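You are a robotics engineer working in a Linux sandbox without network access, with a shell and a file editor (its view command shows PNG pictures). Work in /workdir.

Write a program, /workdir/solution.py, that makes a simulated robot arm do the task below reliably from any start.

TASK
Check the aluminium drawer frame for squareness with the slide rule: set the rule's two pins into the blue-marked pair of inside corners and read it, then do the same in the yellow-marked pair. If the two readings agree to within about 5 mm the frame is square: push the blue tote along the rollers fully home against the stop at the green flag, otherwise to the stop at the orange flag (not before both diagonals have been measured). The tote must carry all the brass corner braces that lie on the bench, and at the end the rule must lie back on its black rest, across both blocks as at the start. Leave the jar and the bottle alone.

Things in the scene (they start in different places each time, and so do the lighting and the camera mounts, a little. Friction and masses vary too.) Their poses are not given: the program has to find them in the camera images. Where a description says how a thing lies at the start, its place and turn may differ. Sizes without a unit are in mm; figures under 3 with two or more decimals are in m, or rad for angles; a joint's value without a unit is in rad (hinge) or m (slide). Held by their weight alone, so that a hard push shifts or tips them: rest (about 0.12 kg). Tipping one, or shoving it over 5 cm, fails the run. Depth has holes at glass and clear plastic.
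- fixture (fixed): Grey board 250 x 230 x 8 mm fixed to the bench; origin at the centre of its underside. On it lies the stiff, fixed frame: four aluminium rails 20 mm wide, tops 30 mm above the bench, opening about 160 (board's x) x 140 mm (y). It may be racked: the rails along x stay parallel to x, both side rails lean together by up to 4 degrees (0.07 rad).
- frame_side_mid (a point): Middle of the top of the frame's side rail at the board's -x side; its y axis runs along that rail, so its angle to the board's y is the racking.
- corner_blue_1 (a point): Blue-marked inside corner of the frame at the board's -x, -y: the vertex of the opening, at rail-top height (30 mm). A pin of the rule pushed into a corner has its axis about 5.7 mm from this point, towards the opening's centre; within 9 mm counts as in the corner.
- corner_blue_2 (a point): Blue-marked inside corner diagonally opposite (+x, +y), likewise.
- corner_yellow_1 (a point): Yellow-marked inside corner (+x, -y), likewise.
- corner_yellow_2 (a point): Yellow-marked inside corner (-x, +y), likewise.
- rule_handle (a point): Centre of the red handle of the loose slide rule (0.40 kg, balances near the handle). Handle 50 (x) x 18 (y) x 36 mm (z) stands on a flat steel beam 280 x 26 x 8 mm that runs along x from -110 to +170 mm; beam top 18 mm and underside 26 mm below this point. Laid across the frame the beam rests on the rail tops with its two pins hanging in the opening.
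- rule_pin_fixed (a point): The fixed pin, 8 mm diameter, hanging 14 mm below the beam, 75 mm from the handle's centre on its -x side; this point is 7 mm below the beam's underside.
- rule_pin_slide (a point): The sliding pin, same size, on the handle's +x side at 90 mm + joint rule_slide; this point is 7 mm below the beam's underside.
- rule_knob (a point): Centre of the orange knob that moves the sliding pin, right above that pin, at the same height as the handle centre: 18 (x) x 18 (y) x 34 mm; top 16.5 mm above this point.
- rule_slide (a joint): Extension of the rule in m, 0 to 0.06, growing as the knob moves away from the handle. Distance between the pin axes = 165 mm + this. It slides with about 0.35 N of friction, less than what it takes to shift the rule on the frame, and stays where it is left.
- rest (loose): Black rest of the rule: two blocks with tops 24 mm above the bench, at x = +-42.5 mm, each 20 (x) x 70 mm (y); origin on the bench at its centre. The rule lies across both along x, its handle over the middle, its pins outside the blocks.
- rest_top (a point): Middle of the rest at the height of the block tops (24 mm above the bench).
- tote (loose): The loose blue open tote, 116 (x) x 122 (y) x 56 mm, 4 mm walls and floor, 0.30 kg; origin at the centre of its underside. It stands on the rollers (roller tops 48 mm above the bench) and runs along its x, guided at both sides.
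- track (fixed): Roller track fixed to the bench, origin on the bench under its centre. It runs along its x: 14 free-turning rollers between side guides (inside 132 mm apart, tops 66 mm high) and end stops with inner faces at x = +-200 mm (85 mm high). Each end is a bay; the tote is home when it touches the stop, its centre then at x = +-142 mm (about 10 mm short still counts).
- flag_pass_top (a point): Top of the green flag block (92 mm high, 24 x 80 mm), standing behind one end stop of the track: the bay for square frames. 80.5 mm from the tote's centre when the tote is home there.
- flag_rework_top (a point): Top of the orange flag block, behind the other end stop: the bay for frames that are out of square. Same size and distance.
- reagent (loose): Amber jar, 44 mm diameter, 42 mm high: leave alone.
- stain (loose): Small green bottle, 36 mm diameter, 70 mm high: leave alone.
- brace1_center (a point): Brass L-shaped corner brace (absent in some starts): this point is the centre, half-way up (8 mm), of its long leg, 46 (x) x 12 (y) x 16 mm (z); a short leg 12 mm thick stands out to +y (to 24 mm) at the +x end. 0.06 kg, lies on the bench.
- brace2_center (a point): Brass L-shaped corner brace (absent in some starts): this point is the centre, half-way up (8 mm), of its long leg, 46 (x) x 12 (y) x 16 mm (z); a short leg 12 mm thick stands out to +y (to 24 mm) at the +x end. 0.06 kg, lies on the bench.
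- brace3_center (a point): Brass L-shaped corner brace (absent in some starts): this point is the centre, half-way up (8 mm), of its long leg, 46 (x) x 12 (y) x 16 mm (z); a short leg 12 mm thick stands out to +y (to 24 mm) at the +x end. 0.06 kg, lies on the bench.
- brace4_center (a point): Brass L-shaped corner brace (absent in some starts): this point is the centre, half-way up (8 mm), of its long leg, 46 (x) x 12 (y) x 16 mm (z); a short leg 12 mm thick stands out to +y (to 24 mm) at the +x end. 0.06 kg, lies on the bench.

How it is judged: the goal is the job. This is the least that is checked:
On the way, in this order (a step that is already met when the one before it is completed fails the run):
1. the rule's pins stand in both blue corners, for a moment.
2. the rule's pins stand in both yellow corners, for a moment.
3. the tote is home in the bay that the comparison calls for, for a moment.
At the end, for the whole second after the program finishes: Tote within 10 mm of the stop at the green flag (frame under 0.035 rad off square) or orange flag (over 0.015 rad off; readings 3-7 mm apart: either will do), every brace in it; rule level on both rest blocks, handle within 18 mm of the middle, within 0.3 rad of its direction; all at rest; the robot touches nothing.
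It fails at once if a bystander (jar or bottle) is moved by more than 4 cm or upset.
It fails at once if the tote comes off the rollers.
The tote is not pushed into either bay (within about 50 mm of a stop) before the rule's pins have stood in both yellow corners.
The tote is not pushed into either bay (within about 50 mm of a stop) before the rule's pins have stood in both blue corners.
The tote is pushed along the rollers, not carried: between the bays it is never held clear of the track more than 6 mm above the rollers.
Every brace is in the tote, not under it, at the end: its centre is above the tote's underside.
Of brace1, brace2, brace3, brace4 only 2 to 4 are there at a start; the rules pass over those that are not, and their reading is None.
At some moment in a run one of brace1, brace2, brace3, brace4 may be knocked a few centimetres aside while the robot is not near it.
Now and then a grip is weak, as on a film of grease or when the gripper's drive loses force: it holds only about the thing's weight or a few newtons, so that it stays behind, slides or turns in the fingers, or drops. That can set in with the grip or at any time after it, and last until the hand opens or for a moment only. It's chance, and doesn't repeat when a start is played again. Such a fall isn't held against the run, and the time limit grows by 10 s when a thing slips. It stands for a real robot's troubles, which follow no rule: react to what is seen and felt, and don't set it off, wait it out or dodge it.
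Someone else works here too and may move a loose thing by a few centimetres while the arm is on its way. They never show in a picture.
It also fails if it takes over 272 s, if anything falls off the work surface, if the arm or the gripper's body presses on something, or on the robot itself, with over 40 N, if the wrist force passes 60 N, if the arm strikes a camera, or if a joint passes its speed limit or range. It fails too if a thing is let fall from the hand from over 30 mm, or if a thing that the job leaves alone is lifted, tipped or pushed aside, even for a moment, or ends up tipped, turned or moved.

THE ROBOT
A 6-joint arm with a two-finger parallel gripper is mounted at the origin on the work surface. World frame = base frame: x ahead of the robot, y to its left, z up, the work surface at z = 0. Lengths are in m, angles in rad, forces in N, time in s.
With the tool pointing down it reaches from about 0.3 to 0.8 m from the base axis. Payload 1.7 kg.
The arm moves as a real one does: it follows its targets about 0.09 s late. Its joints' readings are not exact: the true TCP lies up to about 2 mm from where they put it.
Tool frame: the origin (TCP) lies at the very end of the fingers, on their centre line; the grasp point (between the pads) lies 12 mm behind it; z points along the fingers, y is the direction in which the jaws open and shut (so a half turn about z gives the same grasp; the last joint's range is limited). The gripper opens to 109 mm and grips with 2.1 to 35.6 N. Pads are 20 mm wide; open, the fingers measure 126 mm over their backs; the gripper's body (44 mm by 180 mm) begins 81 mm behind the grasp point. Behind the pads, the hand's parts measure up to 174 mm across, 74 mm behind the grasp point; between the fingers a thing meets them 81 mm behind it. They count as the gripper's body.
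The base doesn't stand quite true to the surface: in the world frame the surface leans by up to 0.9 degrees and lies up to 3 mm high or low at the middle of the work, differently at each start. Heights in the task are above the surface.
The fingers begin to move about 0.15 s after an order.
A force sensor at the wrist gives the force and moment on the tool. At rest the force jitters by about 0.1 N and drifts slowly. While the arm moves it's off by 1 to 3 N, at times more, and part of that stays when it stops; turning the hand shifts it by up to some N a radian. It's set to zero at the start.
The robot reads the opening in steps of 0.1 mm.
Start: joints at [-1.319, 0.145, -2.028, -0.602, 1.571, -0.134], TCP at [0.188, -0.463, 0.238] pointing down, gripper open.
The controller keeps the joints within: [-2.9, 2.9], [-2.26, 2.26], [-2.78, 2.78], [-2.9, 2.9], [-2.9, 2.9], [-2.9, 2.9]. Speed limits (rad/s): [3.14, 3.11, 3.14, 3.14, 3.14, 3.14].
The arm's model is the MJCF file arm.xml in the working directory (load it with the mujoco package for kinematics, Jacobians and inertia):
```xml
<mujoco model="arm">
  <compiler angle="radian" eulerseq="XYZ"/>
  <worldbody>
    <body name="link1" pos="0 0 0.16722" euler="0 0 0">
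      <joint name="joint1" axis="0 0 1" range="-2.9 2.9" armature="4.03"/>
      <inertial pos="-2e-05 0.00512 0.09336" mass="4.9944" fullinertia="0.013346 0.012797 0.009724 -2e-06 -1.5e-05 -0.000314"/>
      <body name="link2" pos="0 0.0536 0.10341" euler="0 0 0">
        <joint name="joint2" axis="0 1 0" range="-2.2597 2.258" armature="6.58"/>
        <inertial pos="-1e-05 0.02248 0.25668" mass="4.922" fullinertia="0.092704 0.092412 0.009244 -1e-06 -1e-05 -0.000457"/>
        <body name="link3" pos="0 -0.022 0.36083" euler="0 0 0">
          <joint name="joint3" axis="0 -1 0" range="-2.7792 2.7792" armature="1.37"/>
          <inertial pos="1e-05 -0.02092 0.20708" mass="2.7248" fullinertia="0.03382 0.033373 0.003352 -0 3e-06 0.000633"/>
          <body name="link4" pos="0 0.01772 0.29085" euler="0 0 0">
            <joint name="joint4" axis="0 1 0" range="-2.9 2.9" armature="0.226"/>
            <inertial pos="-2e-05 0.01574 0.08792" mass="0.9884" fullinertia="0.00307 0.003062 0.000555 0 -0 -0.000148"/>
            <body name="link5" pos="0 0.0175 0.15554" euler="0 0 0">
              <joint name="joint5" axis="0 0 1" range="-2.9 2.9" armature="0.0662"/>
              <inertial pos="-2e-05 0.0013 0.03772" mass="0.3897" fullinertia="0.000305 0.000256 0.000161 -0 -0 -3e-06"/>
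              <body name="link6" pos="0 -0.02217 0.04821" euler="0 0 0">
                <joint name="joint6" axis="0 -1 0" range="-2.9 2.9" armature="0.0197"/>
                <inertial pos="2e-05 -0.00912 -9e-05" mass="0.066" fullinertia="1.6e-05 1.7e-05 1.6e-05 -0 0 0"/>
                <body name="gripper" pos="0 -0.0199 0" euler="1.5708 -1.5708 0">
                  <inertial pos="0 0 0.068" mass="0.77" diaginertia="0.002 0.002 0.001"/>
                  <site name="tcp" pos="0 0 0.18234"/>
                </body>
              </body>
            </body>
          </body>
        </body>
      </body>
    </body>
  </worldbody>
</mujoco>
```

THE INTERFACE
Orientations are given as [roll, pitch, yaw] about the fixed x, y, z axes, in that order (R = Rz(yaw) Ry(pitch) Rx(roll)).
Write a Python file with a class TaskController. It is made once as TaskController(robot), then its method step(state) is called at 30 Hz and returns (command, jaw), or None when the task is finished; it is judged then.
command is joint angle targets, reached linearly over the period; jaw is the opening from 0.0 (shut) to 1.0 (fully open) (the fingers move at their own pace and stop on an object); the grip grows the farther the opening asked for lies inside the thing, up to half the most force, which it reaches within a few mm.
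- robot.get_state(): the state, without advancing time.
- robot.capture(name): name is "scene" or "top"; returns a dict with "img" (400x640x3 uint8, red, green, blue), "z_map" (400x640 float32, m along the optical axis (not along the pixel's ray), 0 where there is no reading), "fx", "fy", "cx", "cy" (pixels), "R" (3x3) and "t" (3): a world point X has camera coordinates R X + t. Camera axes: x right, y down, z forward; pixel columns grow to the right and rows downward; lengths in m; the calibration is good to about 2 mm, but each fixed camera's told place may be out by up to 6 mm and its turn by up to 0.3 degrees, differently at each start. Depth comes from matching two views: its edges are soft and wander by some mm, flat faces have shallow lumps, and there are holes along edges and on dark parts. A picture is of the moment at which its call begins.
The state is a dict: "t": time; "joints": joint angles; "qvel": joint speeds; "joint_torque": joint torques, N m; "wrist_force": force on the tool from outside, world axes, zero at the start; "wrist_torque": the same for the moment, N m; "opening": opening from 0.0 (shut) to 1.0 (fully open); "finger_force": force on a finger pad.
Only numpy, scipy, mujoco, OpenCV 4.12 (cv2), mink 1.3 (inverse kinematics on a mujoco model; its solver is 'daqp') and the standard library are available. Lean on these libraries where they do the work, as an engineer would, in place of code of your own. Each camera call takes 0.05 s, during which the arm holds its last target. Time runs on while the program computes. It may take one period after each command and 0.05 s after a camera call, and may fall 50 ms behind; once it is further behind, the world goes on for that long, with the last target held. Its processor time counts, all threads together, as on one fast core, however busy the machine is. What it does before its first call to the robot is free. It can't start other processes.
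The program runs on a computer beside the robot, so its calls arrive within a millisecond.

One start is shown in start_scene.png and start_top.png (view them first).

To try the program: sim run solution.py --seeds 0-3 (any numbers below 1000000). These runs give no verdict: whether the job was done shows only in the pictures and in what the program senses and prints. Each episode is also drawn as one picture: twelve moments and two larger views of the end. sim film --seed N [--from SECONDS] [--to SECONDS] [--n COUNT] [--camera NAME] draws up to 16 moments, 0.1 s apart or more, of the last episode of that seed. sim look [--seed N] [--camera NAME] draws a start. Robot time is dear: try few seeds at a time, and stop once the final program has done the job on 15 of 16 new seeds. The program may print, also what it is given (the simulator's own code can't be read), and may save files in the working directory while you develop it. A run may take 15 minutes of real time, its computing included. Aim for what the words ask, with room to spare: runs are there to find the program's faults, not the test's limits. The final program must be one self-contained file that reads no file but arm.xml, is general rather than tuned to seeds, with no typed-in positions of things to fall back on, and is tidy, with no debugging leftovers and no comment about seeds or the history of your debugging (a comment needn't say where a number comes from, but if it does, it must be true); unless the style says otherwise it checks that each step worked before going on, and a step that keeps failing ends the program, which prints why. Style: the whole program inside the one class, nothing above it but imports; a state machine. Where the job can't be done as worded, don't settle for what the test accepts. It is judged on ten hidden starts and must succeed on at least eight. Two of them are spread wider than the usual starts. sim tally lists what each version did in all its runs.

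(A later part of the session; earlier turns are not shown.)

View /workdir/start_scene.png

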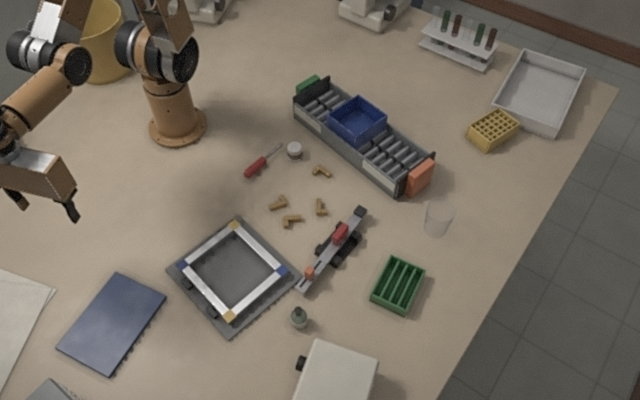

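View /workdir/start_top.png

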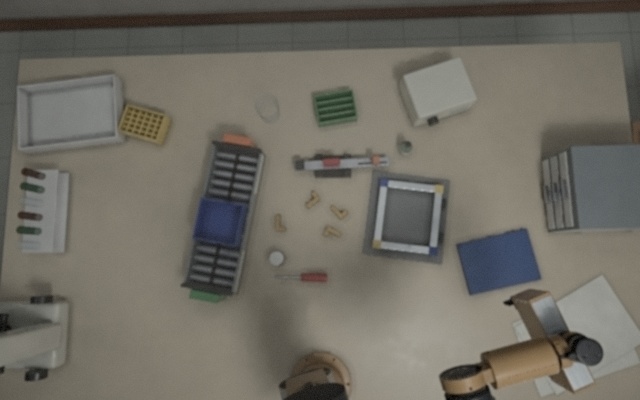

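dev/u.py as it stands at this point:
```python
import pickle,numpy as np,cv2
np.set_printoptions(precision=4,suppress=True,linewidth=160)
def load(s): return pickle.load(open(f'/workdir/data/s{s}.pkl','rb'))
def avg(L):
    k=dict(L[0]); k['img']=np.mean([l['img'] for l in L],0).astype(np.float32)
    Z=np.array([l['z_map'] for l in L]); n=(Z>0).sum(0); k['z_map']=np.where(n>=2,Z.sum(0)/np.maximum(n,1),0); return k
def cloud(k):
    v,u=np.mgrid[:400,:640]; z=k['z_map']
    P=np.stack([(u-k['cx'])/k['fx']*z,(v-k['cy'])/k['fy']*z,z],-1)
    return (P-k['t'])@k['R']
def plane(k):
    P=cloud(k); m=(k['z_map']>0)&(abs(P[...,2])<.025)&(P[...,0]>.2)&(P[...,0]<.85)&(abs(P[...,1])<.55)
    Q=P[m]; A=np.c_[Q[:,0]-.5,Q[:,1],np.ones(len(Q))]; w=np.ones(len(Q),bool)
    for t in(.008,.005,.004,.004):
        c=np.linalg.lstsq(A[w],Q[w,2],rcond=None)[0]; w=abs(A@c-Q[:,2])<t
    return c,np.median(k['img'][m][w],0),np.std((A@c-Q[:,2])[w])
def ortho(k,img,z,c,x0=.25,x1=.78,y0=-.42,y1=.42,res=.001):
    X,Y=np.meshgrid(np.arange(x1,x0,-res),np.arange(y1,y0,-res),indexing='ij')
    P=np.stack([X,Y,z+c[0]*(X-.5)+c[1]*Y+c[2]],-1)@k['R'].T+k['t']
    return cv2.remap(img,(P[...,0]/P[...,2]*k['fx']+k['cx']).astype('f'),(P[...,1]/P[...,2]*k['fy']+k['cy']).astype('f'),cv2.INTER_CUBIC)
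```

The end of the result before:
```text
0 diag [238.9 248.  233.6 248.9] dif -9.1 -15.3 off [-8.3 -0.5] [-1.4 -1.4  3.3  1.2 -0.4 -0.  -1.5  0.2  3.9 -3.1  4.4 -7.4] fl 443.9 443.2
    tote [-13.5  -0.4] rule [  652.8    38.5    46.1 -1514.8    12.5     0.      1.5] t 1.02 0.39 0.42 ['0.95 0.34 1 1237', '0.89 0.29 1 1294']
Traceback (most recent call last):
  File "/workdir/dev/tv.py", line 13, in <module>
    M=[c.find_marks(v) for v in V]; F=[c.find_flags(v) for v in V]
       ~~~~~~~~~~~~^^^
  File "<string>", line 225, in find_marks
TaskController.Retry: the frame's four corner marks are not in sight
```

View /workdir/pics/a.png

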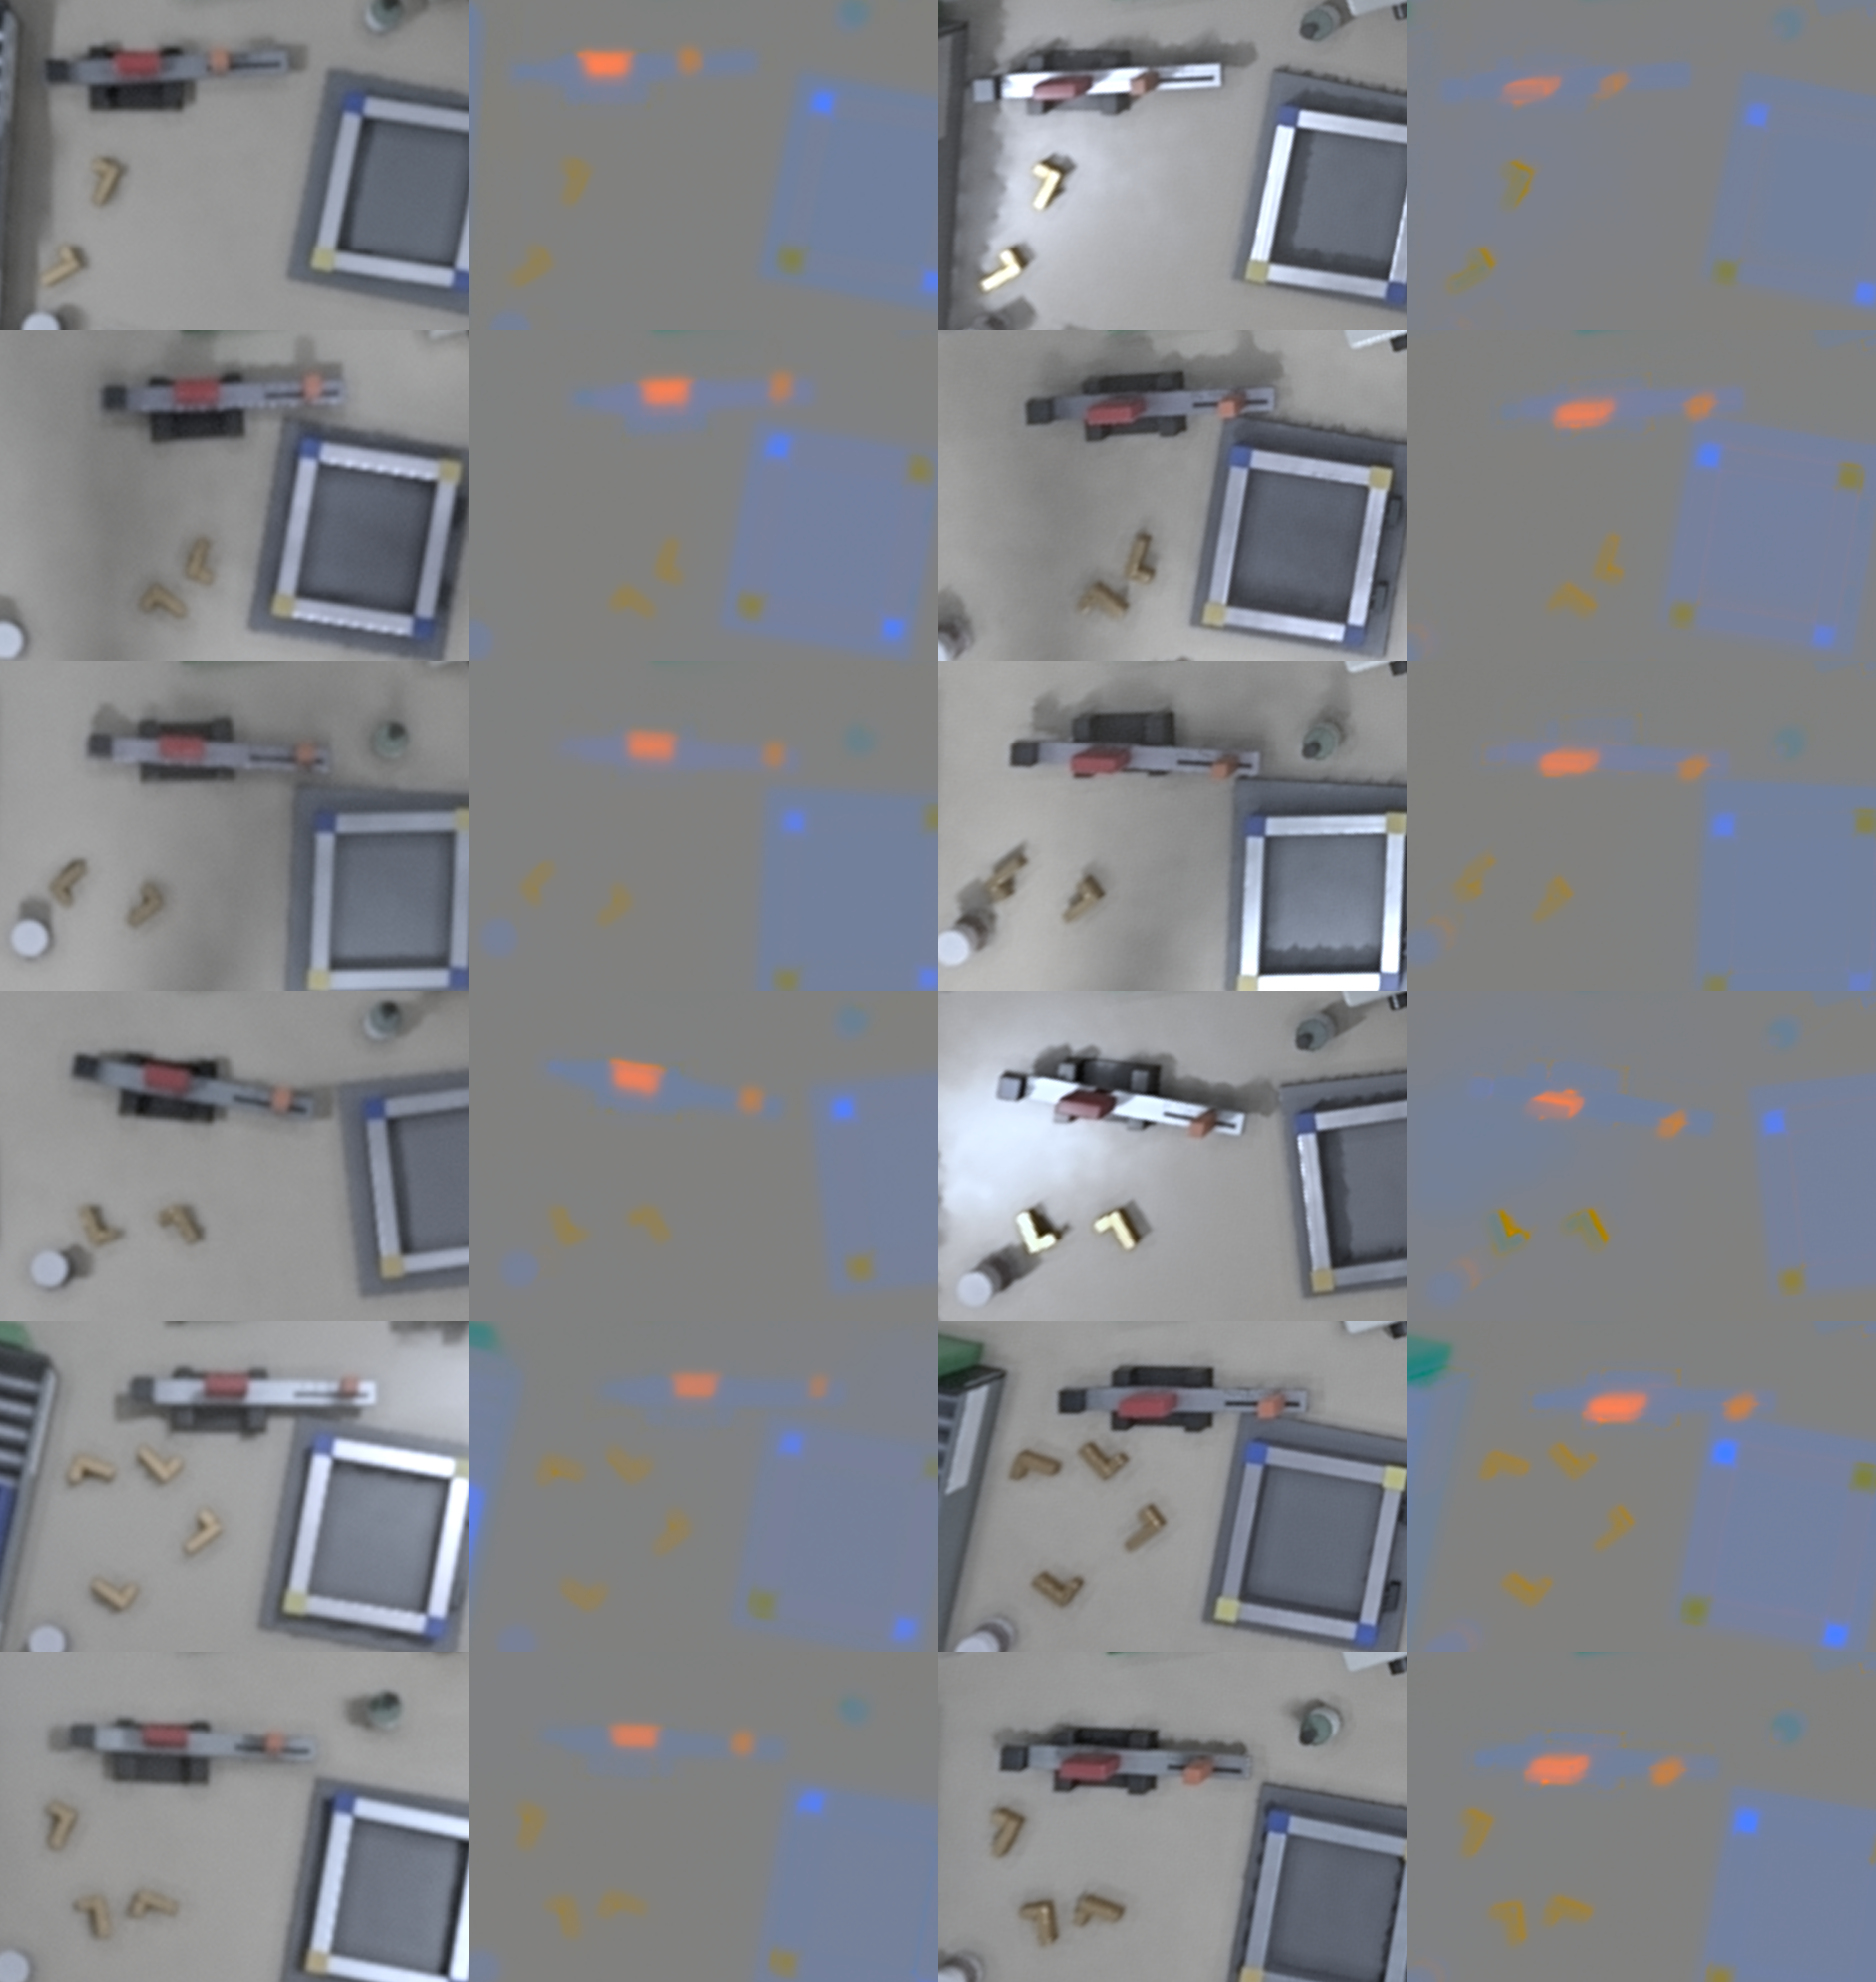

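```bash
cd /workdir; python - <<'E'
import sys; sys.path.insert(0,'dev')
from u import *
rows=[]
for s in (0,1,5,15,19,21):
    d=load(s); r=[]
    for c in('top','scene'):
        k=avg(d[c]); pl,w,sd=plane(k); I=k['img']/w
        y=(I[...,0]+I[...,1])/2-I[...,2]; yn=y/(I.mean(2)+.05)
        for im in (np.clip(I*130,0,255)[...,::-1],cv2.applyColorMap(np.clip(128+y*250,0,255).astype(np.uint8),cv2.COLORMAP_TURBO),cv2.applyColorMap(np.clip(128+yn*250,0,255).astype(np.uint8),cv2.COLORMAP_TURBO)):
            r.append(ortho(k,im.astype(np.uint8),.03,pl,.36,.66,-.40,-.10,.001)[:300,:300])
    rows.append(np.hstack(r))
cv2.imwrite('pics/b.png',np.vstack(rows))
E
```

View /workdir/pics/b.png

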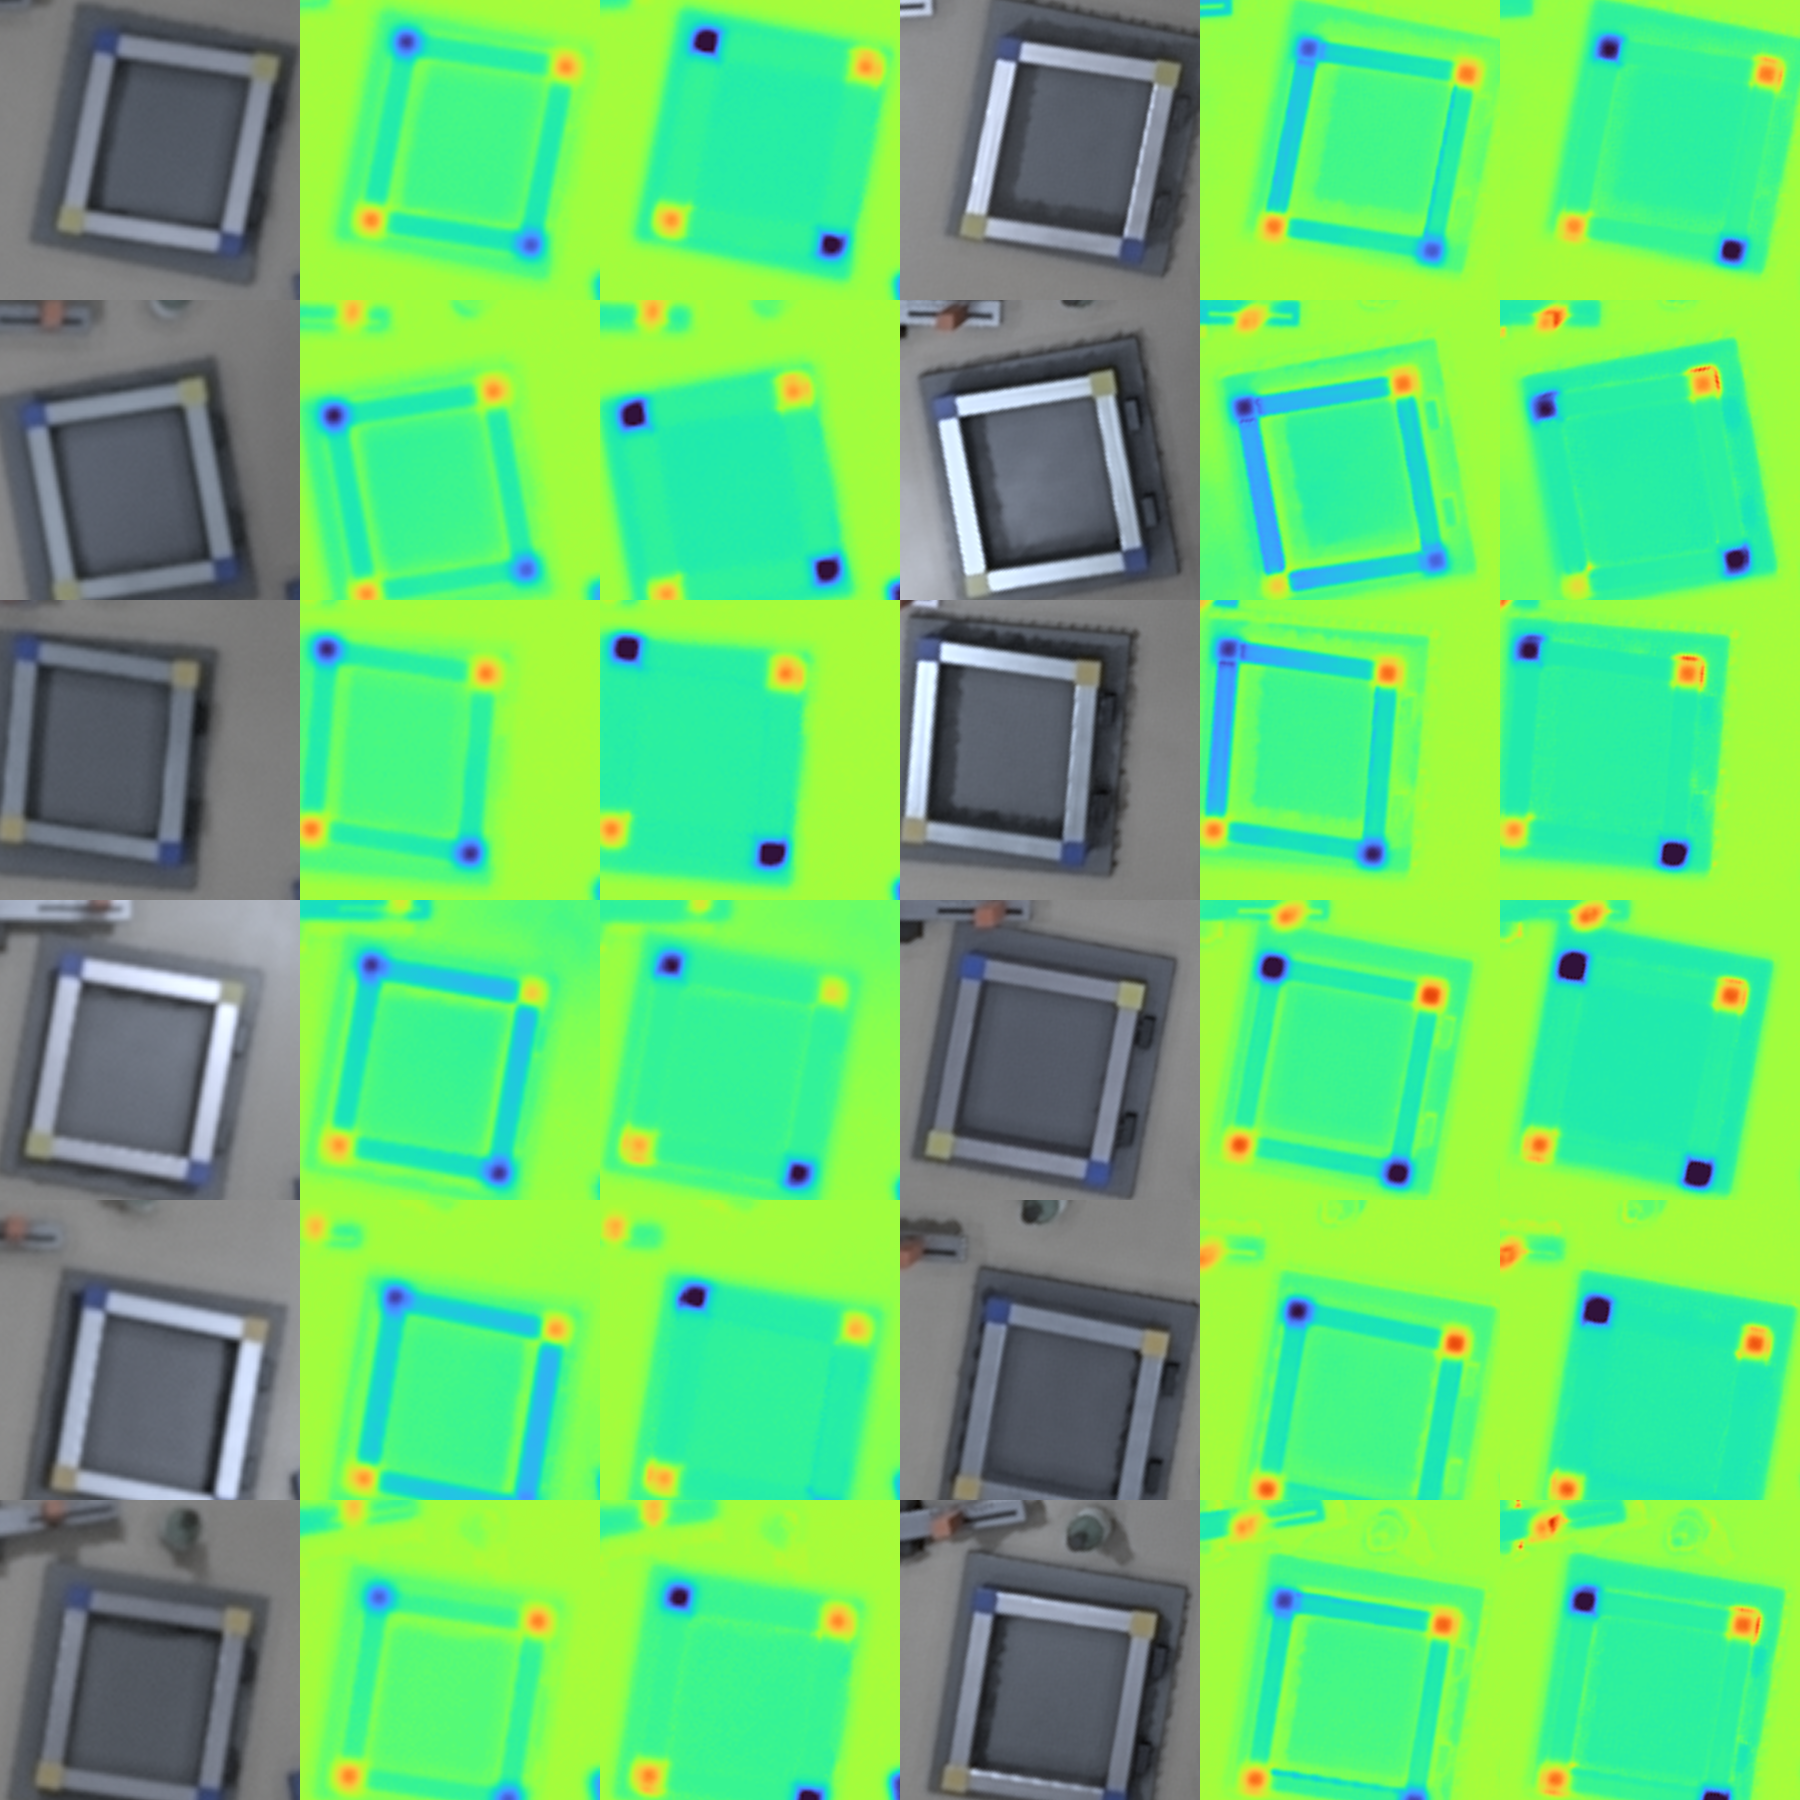

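```bash
cd /workdir; python - <<'E'
import sys; sys.path.insert(0,'dev')
from u import *
for s in (0,1,5,15):
    d=load(s)
    for c in('top','scene'):
        k=avg(d[c]); Y=cv2.cvtColor(k['img'],cv2.COLOR_RGB2GRAY); C=k['img'][...,2]-Y
        m=(cv2.GaussianBlur(C,(0,0),2)>10).astype(np.uint8); n,l,st,ce=cv2.connectedComponentsWithStats(m)
        i=1+np.argmax(st[1:,4]); m=(l==i).astype(np.uint8); band=(cv2.dilate(m,np.ones((11,11)))-cv2.erode(m,np.ones((9,9))))>0
        o=[]
        for sg in(.5,1,1.25,1.5,1.75,2,2.5):
            A=np.c_[cv2.GaussianBlur(Y,(0,0),sg)[band],np.ones(band.sum())]; o.append(np.std(A@np.linalg.lstsq(A,C[band],rcond=None)[0]-C[band]))
        print(s,c,np.array(o))
k=avg(load(1)['top']); print(k['img'][270,445:460].T)
k=avg(load(1)['scene']); print(k['img'][320,60:85].T)
E
```

```text
0 top [6.7176 6.689  6.7261 6.8028 6.9184 7.0692 7.4539]
0 scene [7.8743 7.6446 7.554  7.4831 7.4334 7.4043 7.4022]
1 top [7.4373 7.439  7.4867 7.5702 7.6886 7.8381 8.2091]
1 scene [10.7464 10.7222 10.7337 10.7617 10.8051 10.8617 11.0041]
5 top [4.6744 4.4196 4.3377 4.2986 4.3064 4.3592 4.5788]
5 scene [9.1256 8.8195 8.696  8.5969 8.5235 8.4743 8.4367]
15 top [5.839  5.6151 5.5261 5.4644 5.4376 5.4489 5.5834]
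15 scene [8.1807 7.9322 7.8459 7.781  7.7335 7.6996 7.6611]
[[127.75 126.5  122.75 120.25 117.75 113.75 103.25  86.    67.75  61.    59.25  57.5   58.75  57.25  57.75]
 [123.5  122.5  118.5  116.   114.5  111.5  102.5   87.5   72.5   69.    69.75  69.75  71.75  71.    71.25]
 [110.   109.   105.75 104.   103.75 103.5   98.5   89.75  81.    84.25  90.    92.75  96.25  96.    96.5 ]]
[[137.25 137.25 137.75 138.75 136.75 137.75 135.   132.75 133.75 130.25 129.75 126.75 123.5  112.5   92.75  69.    61.25  61.5   61.75  62.25  59.5   59.5
   59.25  61.25  62.75]
 [125.75 126.25 126.75 127.5  125.75 126.75 124.   121.75 123.5  120.25 120.25 118.5  117.5  109.    92.5   71.5   67.25  69.5   71.25  73.25  70.5   71.
   70.5   72.5   74.25]
 [111.75 112.   112.75 113.5  111.75 112.75 110.5  108.25 110.5  108.25 109.75 110.25 113.5  110.    98.75  84.    84.75  90.75  95.25  98.25  96.5   97.25
   97.    99.   100.5 ]]
```

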